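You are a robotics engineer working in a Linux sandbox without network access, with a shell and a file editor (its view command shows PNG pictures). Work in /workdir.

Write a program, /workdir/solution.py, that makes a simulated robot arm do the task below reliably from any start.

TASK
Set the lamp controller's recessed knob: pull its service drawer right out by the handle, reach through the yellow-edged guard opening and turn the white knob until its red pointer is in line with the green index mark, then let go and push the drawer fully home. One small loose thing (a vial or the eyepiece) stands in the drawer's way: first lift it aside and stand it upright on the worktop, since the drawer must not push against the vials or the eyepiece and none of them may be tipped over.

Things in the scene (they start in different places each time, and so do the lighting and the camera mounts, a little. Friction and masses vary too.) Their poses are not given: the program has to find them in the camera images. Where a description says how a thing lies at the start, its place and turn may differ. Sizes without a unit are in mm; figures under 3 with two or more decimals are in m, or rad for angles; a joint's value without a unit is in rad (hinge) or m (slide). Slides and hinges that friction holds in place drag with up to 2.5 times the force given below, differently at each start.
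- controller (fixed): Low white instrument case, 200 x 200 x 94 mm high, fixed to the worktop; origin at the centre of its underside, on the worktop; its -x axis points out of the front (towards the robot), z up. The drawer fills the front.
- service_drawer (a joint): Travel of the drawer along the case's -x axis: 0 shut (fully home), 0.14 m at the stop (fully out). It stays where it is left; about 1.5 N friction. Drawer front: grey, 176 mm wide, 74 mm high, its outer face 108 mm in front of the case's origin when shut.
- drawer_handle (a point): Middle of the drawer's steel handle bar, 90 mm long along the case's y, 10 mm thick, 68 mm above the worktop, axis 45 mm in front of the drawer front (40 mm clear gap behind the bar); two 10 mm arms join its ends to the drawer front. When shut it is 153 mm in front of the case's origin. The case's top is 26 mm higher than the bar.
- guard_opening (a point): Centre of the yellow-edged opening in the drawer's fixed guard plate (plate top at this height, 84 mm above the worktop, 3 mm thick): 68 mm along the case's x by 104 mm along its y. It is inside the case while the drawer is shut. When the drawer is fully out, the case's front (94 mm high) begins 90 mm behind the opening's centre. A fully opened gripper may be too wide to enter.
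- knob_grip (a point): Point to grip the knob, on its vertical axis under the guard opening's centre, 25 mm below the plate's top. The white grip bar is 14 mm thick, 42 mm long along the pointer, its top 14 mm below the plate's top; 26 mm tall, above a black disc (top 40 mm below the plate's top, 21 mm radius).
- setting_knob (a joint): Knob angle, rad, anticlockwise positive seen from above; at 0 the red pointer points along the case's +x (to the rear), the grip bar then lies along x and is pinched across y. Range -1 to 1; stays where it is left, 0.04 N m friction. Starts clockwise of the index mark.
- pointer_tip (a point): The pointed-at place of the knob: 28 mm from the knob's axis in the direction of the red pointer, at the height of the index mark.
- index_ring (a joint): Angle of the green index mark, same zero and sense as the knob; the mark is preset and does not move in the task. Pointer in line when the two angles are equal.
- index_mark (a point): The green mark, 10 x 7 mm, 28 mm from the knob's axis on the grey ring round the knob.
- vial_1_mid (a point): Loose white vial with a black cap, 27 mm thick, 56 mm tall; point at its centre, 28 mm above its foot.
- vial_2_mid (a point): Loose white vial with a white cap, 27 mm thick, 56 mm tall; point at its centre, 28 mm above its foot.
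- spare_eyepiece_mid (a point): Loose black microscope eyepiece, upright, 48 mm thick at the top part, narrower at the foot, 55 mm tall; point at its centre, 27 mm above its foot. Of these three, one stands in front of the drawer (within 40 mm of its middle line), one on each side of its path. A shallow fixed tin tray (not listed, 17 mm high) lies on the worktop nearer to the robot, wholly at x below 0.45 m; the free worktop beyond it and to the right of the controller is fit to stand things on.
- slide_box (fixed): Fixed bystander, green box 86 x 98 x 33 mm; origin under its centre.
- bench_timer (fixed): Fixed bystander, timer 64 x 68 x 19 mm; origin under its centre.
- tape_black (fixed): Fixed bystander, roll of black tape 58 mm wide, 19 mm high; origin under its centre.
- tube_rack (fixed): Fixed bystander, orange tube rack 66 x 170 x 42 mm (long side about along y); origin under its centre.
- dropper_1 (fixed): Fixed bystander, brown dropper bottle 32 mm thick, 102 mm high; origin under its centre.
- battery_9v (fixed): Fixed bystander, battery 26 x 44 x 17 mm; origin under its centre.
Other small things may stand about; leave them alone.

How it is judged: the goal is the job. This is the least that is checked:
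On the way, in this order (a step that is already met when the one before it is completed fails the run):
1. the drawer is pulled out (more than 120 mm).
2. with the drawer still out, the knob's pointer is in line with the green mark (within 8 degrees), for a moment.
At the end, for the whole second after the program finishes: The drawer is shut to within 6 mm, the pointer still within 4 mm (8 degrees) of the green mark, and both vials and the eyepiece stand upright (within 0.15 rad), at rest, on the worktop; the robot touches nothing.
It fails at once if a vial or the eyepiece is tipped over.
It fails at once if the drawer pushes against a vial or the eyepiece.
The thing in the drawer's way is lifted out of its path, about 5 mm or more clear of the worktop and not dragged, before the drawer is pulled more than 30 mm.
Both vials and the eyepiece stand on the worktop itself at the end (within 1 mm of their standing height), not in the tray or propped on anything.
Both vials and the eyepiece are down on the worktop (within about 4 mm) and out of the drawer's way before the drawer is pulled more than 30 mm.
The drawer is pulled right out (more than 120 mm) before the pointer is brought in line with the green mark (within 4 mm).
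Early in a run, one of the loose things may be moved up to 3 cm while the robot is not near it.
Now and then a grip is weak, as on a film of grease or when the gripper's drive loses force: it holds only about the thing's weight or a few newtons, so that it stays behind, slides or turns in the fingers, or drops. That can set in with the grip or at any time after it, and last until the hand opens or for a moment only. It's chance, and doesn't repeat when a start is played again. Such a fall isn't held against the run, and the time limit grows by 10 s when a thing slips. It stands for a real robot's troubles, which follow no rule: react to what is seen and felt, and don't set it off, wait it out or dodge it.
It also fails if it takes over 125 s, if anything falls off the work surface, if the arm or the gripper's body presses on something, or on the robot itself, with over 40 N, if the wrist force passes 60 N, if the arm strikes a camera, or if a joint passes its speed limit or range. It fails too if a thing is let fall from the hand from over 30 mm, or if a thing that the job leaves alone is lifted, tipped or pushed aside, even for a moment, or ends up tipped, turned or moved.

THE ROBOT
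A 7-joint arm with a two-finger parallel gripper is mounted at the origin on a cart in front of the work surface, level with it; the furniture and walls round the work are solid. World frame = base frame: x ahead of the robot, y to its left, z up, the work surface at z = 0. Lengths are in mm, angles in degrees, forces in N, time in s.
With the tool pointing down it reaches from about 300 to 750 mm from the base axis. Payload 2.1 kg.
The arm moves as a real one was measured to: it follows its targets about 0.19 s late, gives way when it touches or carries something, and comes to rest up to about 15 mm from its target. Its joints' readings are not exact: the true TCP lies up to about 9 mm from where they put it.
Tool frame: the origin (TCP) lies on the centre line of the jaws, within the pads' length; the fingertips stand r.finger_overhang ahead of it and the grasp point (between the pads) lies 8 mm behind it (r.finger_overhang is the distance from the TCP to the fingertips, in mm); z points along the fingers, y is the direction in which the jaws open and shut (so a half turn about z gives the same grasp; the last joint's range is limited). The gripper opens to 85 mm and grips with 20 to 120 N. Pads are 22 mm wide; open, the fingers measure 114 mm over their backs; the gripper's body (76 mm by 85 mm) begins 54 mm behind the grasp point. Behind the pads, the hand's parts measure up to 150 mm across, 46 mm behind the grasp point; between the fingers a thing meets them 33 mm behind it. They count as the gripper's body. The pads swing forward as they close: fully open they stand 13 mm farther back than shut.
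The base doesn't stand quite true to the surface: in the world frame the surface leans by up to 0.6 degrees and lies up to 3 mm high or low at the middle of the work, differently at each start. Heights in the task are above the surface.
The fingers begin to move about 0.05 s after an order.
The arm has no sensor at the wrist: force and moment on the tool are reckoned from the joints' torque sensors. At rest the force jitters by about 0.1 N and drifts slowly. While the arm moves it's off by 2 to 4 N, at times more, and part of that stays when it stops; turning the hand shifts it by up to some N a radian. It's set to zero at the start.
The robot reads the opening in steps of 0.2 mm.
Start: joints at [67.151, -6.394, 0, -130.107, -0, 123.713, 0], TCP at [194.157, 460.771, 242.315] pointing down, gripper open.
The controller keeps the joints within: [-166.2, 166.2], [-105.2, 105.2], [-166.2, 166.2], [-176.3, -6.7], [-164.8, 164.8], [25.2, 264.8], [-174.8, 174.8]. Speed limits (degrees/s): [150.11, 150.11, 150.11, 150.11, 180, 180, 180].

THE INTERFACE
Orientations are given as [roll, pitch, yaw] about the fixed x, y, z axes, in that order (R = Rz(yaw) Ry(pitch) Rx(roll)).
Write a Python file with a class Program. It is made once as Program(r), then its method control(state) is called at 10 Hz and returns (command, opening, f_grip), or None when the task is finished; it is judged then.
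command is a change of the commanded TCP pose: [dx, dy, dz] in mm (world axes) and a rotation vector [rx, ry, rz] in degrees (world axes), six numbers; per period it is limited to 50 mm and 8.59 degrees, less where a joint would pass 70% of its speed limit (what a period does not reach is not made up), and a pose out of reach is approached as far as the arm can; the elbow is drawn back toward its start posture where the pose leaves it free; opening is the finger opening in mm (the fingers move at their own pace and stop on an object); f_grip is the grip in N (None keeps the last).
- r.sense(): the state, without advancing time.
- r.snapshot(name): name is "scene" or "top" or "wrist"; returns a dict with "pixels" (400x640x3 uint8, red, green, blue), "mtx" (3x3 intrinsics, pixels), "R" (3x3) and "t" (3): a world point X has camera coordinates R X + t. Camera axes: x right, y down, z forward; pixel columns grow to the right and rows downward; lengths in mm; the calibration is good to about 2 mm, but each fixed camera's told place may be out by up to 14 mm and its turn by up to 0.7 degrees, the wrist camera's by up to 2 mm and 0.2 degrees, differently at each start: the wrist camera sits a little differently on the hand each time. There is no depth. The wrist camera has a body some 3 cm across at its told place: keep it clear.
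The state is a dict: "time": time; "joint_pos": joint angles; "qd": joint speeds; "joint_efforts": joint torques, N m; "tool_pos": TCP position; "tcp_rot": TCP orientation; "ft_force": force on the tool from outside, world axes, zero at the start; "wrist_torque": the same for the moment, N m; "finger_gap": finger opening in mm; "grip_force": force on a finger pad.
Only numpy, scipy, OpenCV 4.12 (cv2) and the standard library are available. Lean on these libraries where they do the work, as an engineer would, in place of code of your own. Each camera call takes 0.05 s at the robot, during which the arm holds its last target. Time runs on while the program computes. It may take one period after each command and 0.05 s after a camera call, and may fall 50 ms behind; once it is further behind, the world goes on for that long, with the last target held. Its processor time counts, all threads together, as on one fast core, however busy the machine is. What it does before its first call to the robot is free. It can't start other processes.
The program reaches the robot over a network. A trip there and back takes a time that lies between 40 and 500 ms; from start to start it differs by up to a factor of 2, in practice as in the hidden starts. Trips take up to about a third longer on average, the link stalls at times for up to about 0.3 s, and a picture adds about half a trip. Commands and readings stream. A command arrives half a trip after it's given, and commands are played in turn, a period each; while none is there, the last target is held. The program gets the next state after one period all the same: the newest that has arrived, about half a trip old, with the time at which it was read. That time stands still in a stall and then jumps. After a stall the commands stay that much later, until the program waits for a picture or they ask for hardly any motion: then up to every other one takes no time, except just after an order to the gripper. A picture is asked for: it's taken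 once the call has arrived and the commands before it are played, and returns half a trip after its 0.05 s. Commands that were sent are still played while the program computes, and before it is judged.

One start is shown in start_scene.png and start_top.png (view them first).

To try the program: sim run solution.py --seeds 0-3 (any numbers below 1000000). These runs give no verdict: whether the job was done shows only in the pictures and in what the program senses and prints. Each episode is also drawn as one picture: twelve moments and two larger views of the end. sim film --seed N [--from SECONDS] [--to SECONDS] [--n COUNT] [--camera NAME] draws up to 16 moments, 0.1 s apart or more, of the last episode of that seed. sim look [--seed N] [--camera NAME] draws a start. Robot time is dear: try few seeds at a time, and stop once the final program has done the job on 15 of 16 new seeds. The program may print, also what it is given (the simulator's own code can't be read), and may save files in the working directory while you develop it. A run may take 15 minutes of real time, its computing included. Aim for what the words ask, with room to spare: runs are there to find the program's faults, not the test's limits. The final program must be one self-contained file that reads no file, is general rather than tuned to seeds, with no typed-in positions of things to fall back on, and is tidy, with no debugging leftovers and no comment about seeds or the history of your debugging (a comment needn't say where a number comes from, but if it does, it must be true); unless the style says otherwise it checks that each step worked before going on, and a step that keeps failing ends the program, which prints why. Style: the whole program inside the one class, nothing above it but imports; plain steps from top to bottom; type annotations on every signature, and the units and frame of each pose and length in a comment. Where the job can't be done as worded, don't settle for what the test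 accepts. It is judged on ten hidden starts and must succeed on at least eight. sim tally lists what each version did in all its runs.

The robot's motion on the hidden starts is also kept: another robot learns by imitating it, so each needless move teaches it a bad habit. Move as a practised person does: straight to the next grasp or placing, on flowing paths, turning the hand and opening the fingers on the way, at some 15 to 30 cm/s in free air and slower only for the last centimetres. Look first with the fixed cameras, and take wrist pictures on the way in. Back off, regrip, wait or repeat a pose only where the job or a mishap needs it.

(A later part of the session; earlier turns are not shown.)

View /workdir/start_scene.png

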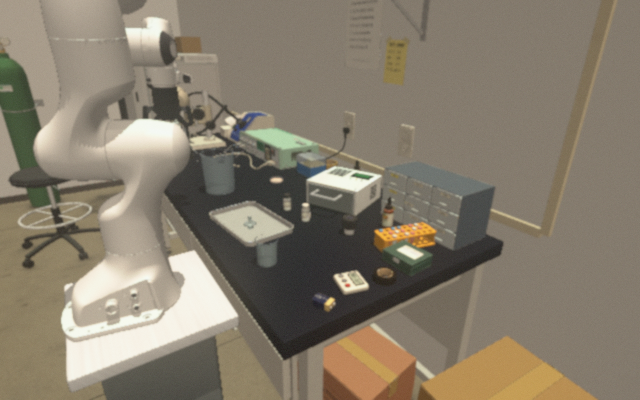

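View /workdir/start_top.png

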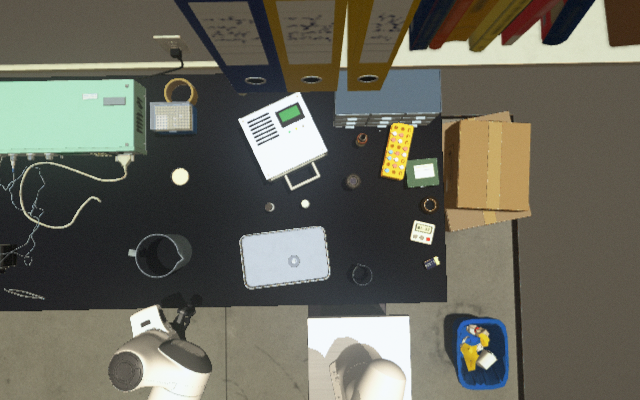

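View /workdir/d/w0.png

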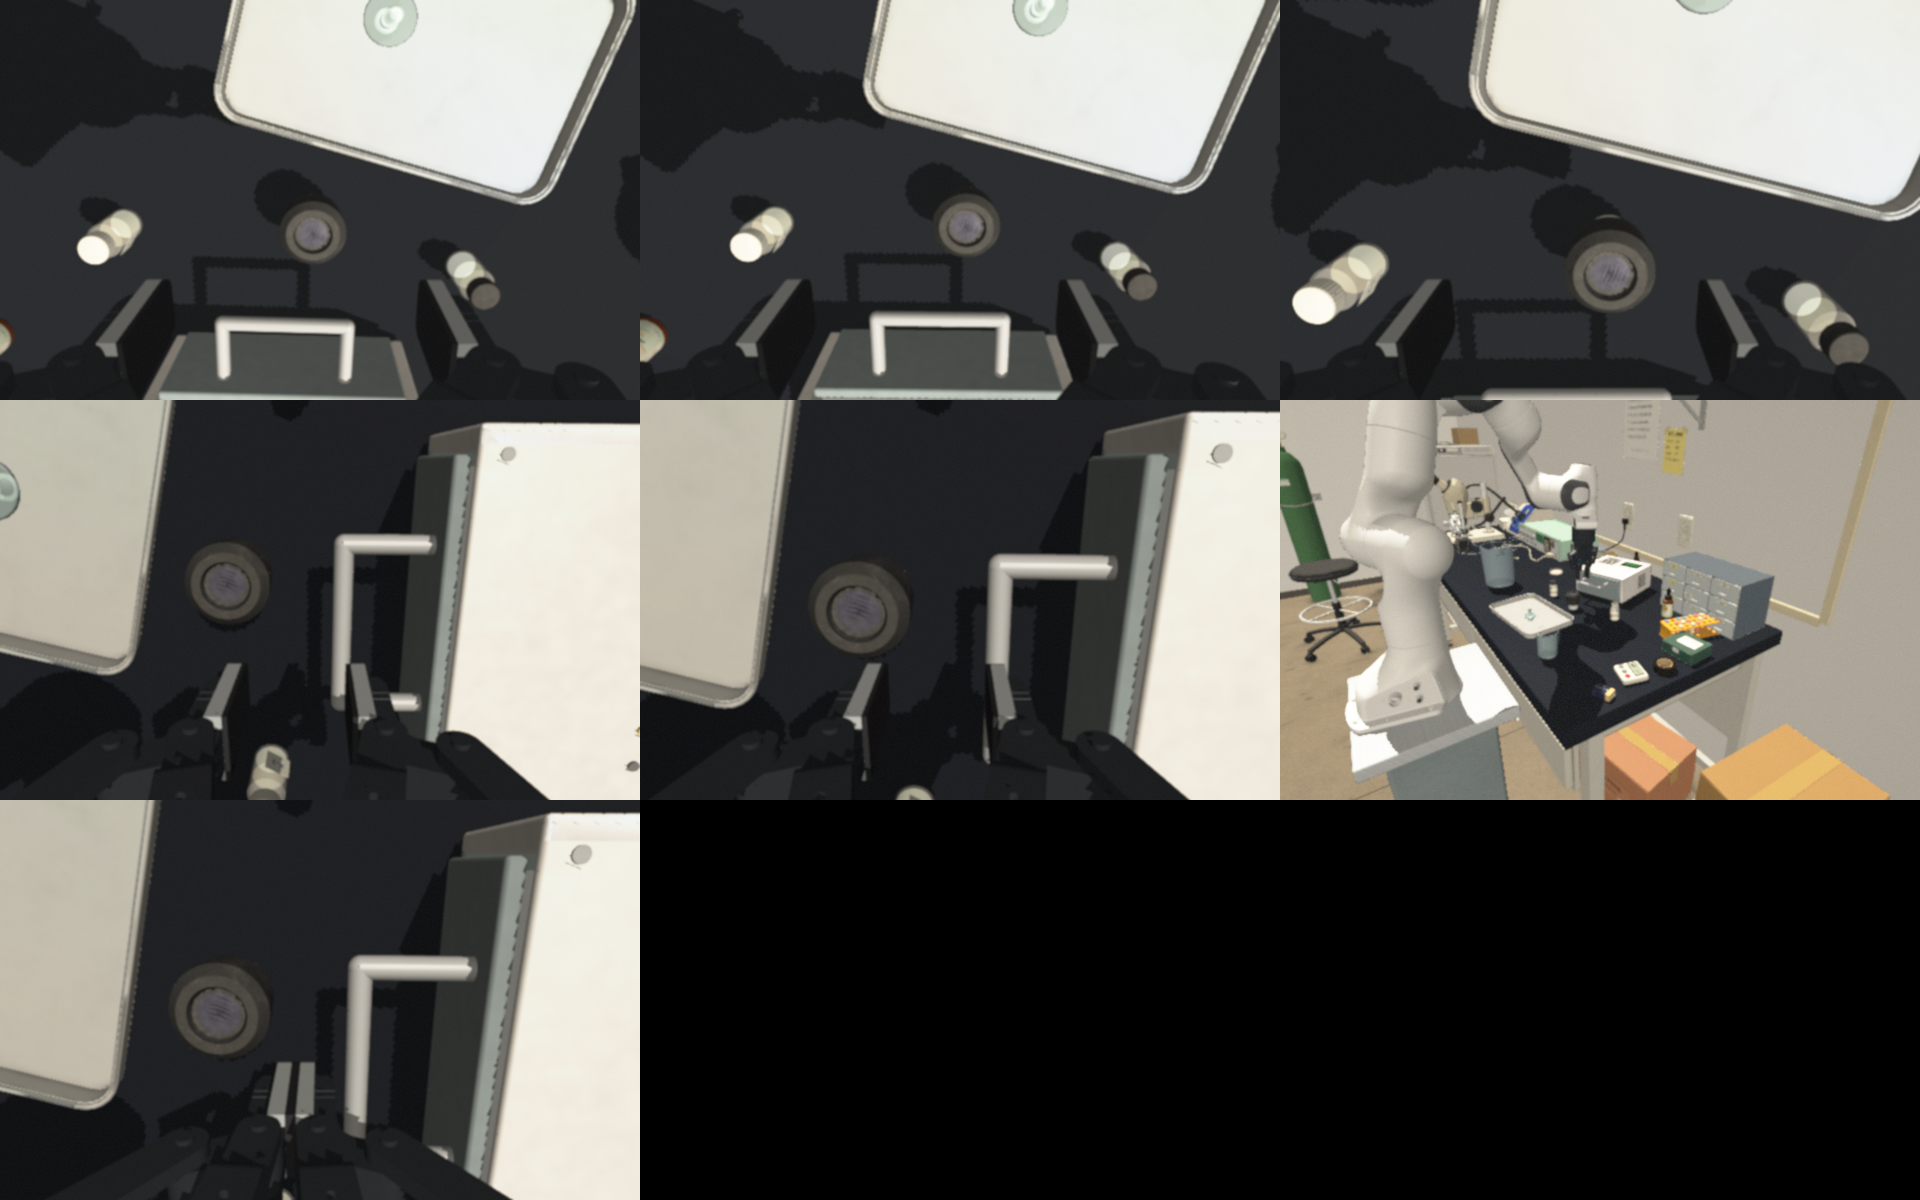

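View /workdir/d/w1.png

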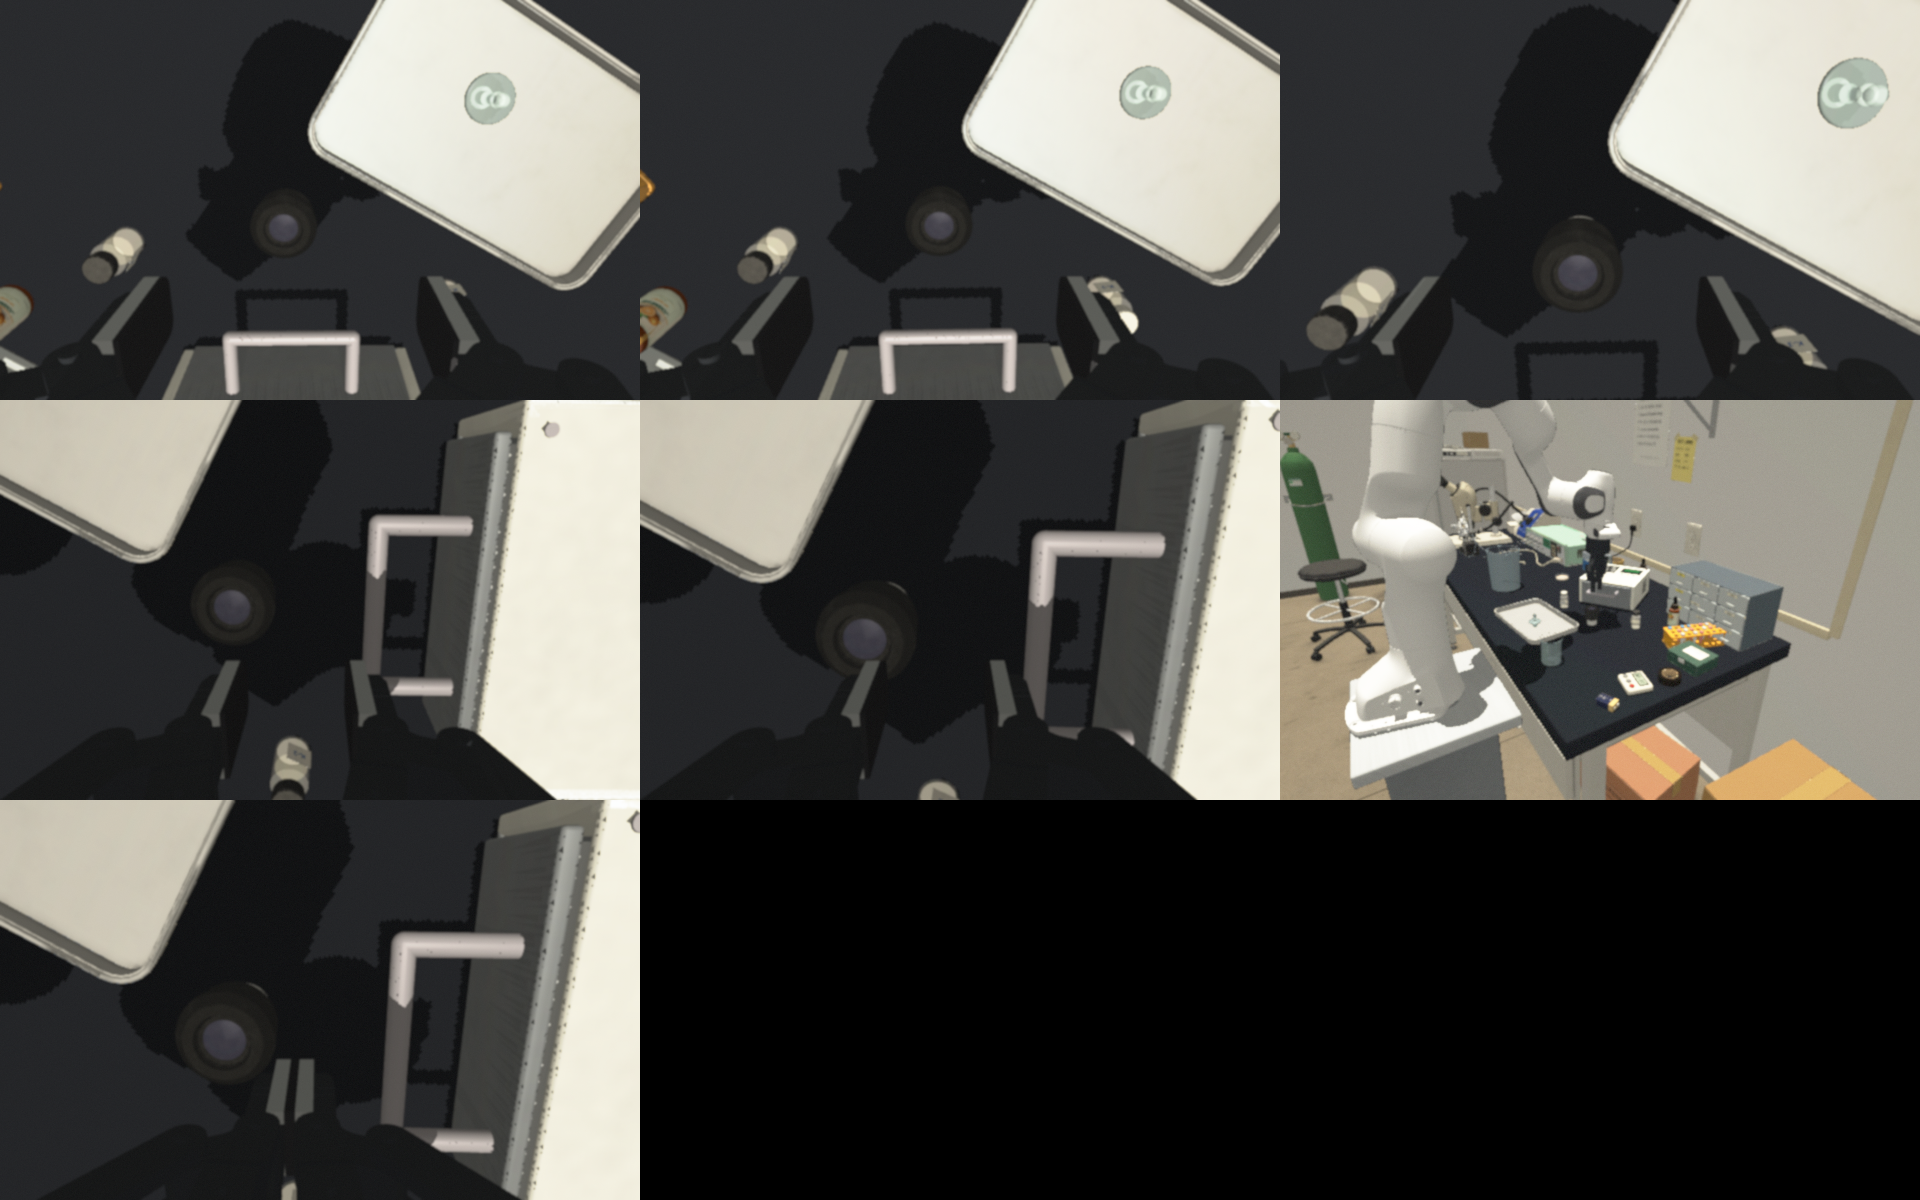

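```bash
cd /workdir; cat > kin.py <<'E'
import numpy as np
from scipy.spatial.transform import Rotation as Rot
A=[0,0,0,82.5,-82.5,0,88];D=[333,0,316,0,384,0,0];AL=np.radians([0,-90,90,90,-90,90,90])
def fk(q,L=0):
    T=np.eye(4);ax=[];og=[]
    for a,d,al,t in zip(A,D,AL,np.radians(q)):
        ca,sa,c,s=np.cos(al),np.sin(al),np.cos(t),np.sin(t)
        T=T@np.array([[c,-s,0,a],[s*ca,c*ca,-sa,-sa*d],[s*sa,c*sa,ca,ca*d],[0,0,0,1]])
        ax.append(T[:3,2]);og.append(T[:3,3])
    p=T[:3,3]+L*T[:3,2]
    J=np.array([np.r_[np.cross(a,p-o)*np.pi/180,a] for a,o in zip(ax,og)]).T
    return p,T[:3,:3],J
E
cat > an.py <<'E'
from kin import *
import pickle,glob
np.set_printoptions(precision=2,suppress=True,linewidth=200)
p,R,J=fk([67.151, -6.394, 0, -130.107, -0, 123.713, 0]);print(p,Rot.from_matrix(R).as_euler('xyz',True)); L=p[2]-242.315;print(L)
for f in sorted(glob.glob('d/e_*')):
    log,pics=pickle.load(open(f,'rb'))
    for i in [0,23,33,50,55,66,77,88,99,110,121,132,162,183,192]:
        l=log[i]; c=l['cmd'] if i else np.r_[194.157, 460.771, 242.315,67.151]; p,R,J=fk(l['joint_pos'],L)
        e=np.r_[l['tool_pos']-c[:3],(Rot.from_euler('xyz',l['tcp_rot'],True)*Rot.from_euler('xyz',[180,0,c[3]],True).inv()).as_rotvec(True)]
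        k=[0,1,3,4,5,6]
        print(i,l['joint_pos'],e,np.linalg.solve(J[:,k],e),p-l['tool_pos'])
    for c in pics:
        if c['name']=='wrist':
            st=c['st'];Rt=Rot.from_euler('xyz',st['tcp_rot'],True).as_matrix()
            print(Rt.T@(-c['R'].T@c['t']-st['tool_pos']),Rot.from_matrix(c['R']@Rt).as_euler('xyz',True),st['time'])
E
python3 an.py
```

```text
[194.15 460.77 511.72] [180.     0.    67.15]
269.40003790005187
0 [  67.15   -6.28    0.   -130.13   -0.    123.72    0.  ] [-0.12 -0.27 -1.17 -0.12  0.05  0.  ] [ 0.    0.12 -0.02 -0.    0.01  0.  ] [-0. -0. -0.]
23 [  37.42   -2.79  -16.85 -132.83   -1.73  129.44    0.54] [-5.26 -5.96 -2.57 -0.74  0.48  0.84] [-0.21 -0.49 -0.81 -0.86 -0.37 -0.48] [-0. -0. -0.]
33 [  34.36   -2.74  -13.66 -132.75   -1.54  129.44    0.62] [-5.12 -4.63 -2.09 -0.74  0.41  0.77] [-0.06 -0.46 -0.73 -0.85 -0.37 -0.28] [-0. -0. -0.]
50 [  28.66    6.37   -7.87 -135.25    0.03  140.56    0.62] [-1.72 -2.97 -2.35 -1.15  0.63 -0.14] [ 0.03  0.41  0.39 -1.25 -0.98  1.15] [-0. -0. -0.]
55 [  27.45    6.37   -6.69 -135.25    0.03  140.64    0.62] [-1.52 -2.65 -2.39 -1.01  0.62 -0.17] [ 0.02  0.42  0.39 -1.06 -0.91  1.01] [-0. -0. -0.]
66 [  25.29    6.37   -4.65 -135.25    0.03  140.72    0.62] [-4.11 -2.83 -2.46 -0.78  0.64 -0.3 ] [ 0.03  0.04 -0.17 -0.78 -0.67  0.93] [-0. -0. -0.]
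77 [  24.03    6.37   -3.5  -135.11    0.03  140.74    0.62] [-5.72 -2.92 -1.62 -0.61  0.55 -0.42] [ 0.04 -0.35 -0.59 -0.61 -0.49  0.93] [-0. -0. -0.]
88 [  23.38    6.37   -2.57 -135.02    0.03  140.74    0.62] [-5.97 -2.96 -1.05 -0.48  0.51 -0.14] [ 0.01 -0.5  -0.71 -0.46 -0.44  0.5 ] [-0. -0. -0.]
99 [  23.04    6.5    -1.95 -134.85    0.03  140.74    0.62] [-5.89 -3.1  -1.03 -0.41  0.49  0.13] [-0.02 -0.52 -0.75 -0.35 -0.37  0.11] [-0. -0. -0.]
110 [  22.74    6.89   -1.66 -134.84    0.03  140.95    0.62] [-6.29 -3.3  -1.12 -0.45  0.66  0.12] [-0.03 -0.48 -0.67 -0.31 -0.59  0.09] [-0. -0. -0.]
121 [  22.53    7.29   -1.45 -134.83    0.03  141.33    0.62] [-5.94 -3.12 -1.03 -0.44  0.67  0.12] [-0.03 -0.43 -0.58 -0.29 -0.63  0.07] [-0. -0. -0.]
132 [  22.1     7.29   -1.39 -134.83    0.03  141.34    0.62] [ 1.2  -0.1  -7.03 -0.43  0.68 -0.24] [-0.01  1.38  0.81 -0.2  -0.22  0.4 ] [-0. -0. -0.]
162 [  24.91   12.21   -4.49 -122.24    0.57  135.08   89.02] [-1.32 -3.91 -3.64 -0.28 -0.81  0.79] [-0.13 -0.41 -1.41 -0.79  1.67 -0.38] [ 0. -0. -0.]
183 [  23.46   17.05   -2.91 -122.24    0.57  138.17   89.22] [-4.57 -4.08 -2.18 -0.83  0.87  0.7 ] [-0.08 -0.01 -0.13 -0.73 -0.97 -0.23] [-0. -0. -0.]
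192 [  22.87   17.05   -2.32 -122.24    0.57  138.17   89.29] [-4.75 -3.58 -2.25 -0.66  0.93  0.62] [-0.08 -0.   -0.13 -0.47 -0.97 -0.34] [-0. -0. -0.]
[ -81.64  -14.5  -134.39] [ -0.49 -17.85  91.01] 2.95
[ -77.46   -8.16 -132.97] [ -0.04 -17.77  90.02] 4.5
[ -77.46   -8.18 -133.01] [ -0.   -17.77  90.01] 7.2583
[ -76.98   -8.17 -132.99] [ -0.03 -17.78  90.01] 18.4083
[ -77.45   -8.15 -132.97] [ -0.03 -17.8   90.02] 20.9
[ -77.45   -8.17 -132.98] [ -0.03 -17.79  90.02] 22.6917
0 [  67.15   -6.28   -0.   -130.13    0.    123.72    0.  ] [-0.12 -0.27 -1.17 -0.12  0.05 -0.  ] [ 0.    0.12 -0.02  0.    0.01  0.  ] [-0. -0. -0.]
23 [  34.01   -6.54  -21.   -136.83   -3.86  129.98  -19.56] [-5.91 -4.47 -2.61 -0.76  0.52 -0.44] [-0.11 -0.46 -0.76 -1.   -0.39  1.01] [-0. -0. -0.]
33 [  31.45   -6.48  -18.25 -136.77   -3.45  129.98  -19.68] [-5.75 -2.63 -1.74 -0.74  0.42 -0.43] [ 0.11 -0.51 -0.69 -0.99 -0.41  1.2 ] [-0. -0. -0.]
50 [  23.12    3.14  -10.04 -139.42   -0.43  141.53  -21.84] [-2.29 -2.2  -1.23 -1.02  0.76 -0.39] [ 0.08  0.26  0.37 -1.22 -1.1   1.43] [-0. -0. -0.]
55 [  21.52    3.26   -8.47 -139.42   -0.43  141.71  -21.84] [-1.95 -2.06 -2.05 -0.94  0.73 -0.41] [ 0.06  0.39  0.37 -1.1  -0.92  1.34] [-0. -0. -0.]
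66 [  19.06    3.26   -6.1  -139.42   -0.43  141.8   -21.87] [-4.52 -2.27 -2.07 -0.79  0.69 -0.48] [ 0.06 -0.03 -0.19 -0.98 -0.69  1.31] [-0. -0. -0.]
77 [  17.29    3.26   -4.42 -139.28   -0.43  141.83  -21.92] [-6.1  -2.35 -1.17 -0.66  0.56 -0.52] [ 0.06 -0.44 -0.62 -0.88 -0.52  1.26] [-0. -0. -0.]
88 [  16.37    3.26   -3.16 -139.22   -0.43  141.83  -21.92] [-6.32 -2.19 -0.85 -0.58  0.52 -0.18] [ 0.06 -0.54 -0.7  -0.76 -0.48  0.84] [-0. -0. -0.]
99 [  15.79    3.36   -2.28 -139.1    -0.43  141.83  -21.92] [-6.21 -2.44 -0.92 -0.53  0.51  0.12] [ 0.02 -0.53 -0.71 -0.68 -0.45  0.44] [-0. -0. -0.]
110 [  15.35    3.78   -1.88 -139.09   -0.43  142.11  -21.92] [-6.35 -2.74 -1.03 -0.55  0.65  0.08] [-0.01 -0.47 -0.62 -0.65 -0.62  0.42] [-0. -0. -0.]
121 [  15.05    4.2    -1.58 -139.09   -0.43  142.52  -21.92] [-6.01 -2.62 -0.95 -0.55  0.66  0.08] [-0.01 -0.42 -0.54 -0.63 -0.66  0.41] [-0. -0. -0.]
132 [  14.49    4.21   -1.49 -139.09   -0.43  142.53  -21.92] [ 0.92 -0.46 -6.98 -0.54  0.66 -0.38] [ 0.04  1.36  0.71 -0.54 -0.12  0.87] [-0. -0. -0.]
162 [  17.37    8.34   -1.87 -127.68   -0.43  136.77   69.31] [-1.3  -3.52 -3.55 -0.35 -0.87  0.87] [-0.14 -0.37 -1.35 -0.84  1.73 -0.4 ] [ 0. -0. -0.]
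183 [  17.37   13.58   -1.87 -127.68   -0.43  140.2    69.39] [-3.99 -4.75 -2.99 -0.96  0.83  0.84] [-0.15  0.15 -0.06 -1.11 -0.85 -0.13] [-0. -0. -0.]
192 [  17.36   13.58   -1.8  -127.68   -0.43  140.2    69.45] [-4.16 -4.14 -3.   -0.95  0.84  0.84] [-0.09  0.15 -0.06 -1.09 -0.85 -0.09] [-0. -0. -0.]
[ -79.11  -17.71 -134.72] [ -0.32 -17.96  90.73] 3.2167
[ -77.41   -8.26 -133.01] [ -0.04 -17.78  90.02] 5.1167
[ -77.44   -8.19 -133.02] [ -0.01 -17.77  90.02] 7.9083
[ -77.46   -8.16 -132.99] [ -0.03 -17.77  90.02] 19.275
[ -77.28   -8.11 -132.99] [ -0.03 -17.78  90.01] 21.9833
[ -77.45   -8.16 -132.99] [ -0.03 -17.78  90.01] 24.225
```

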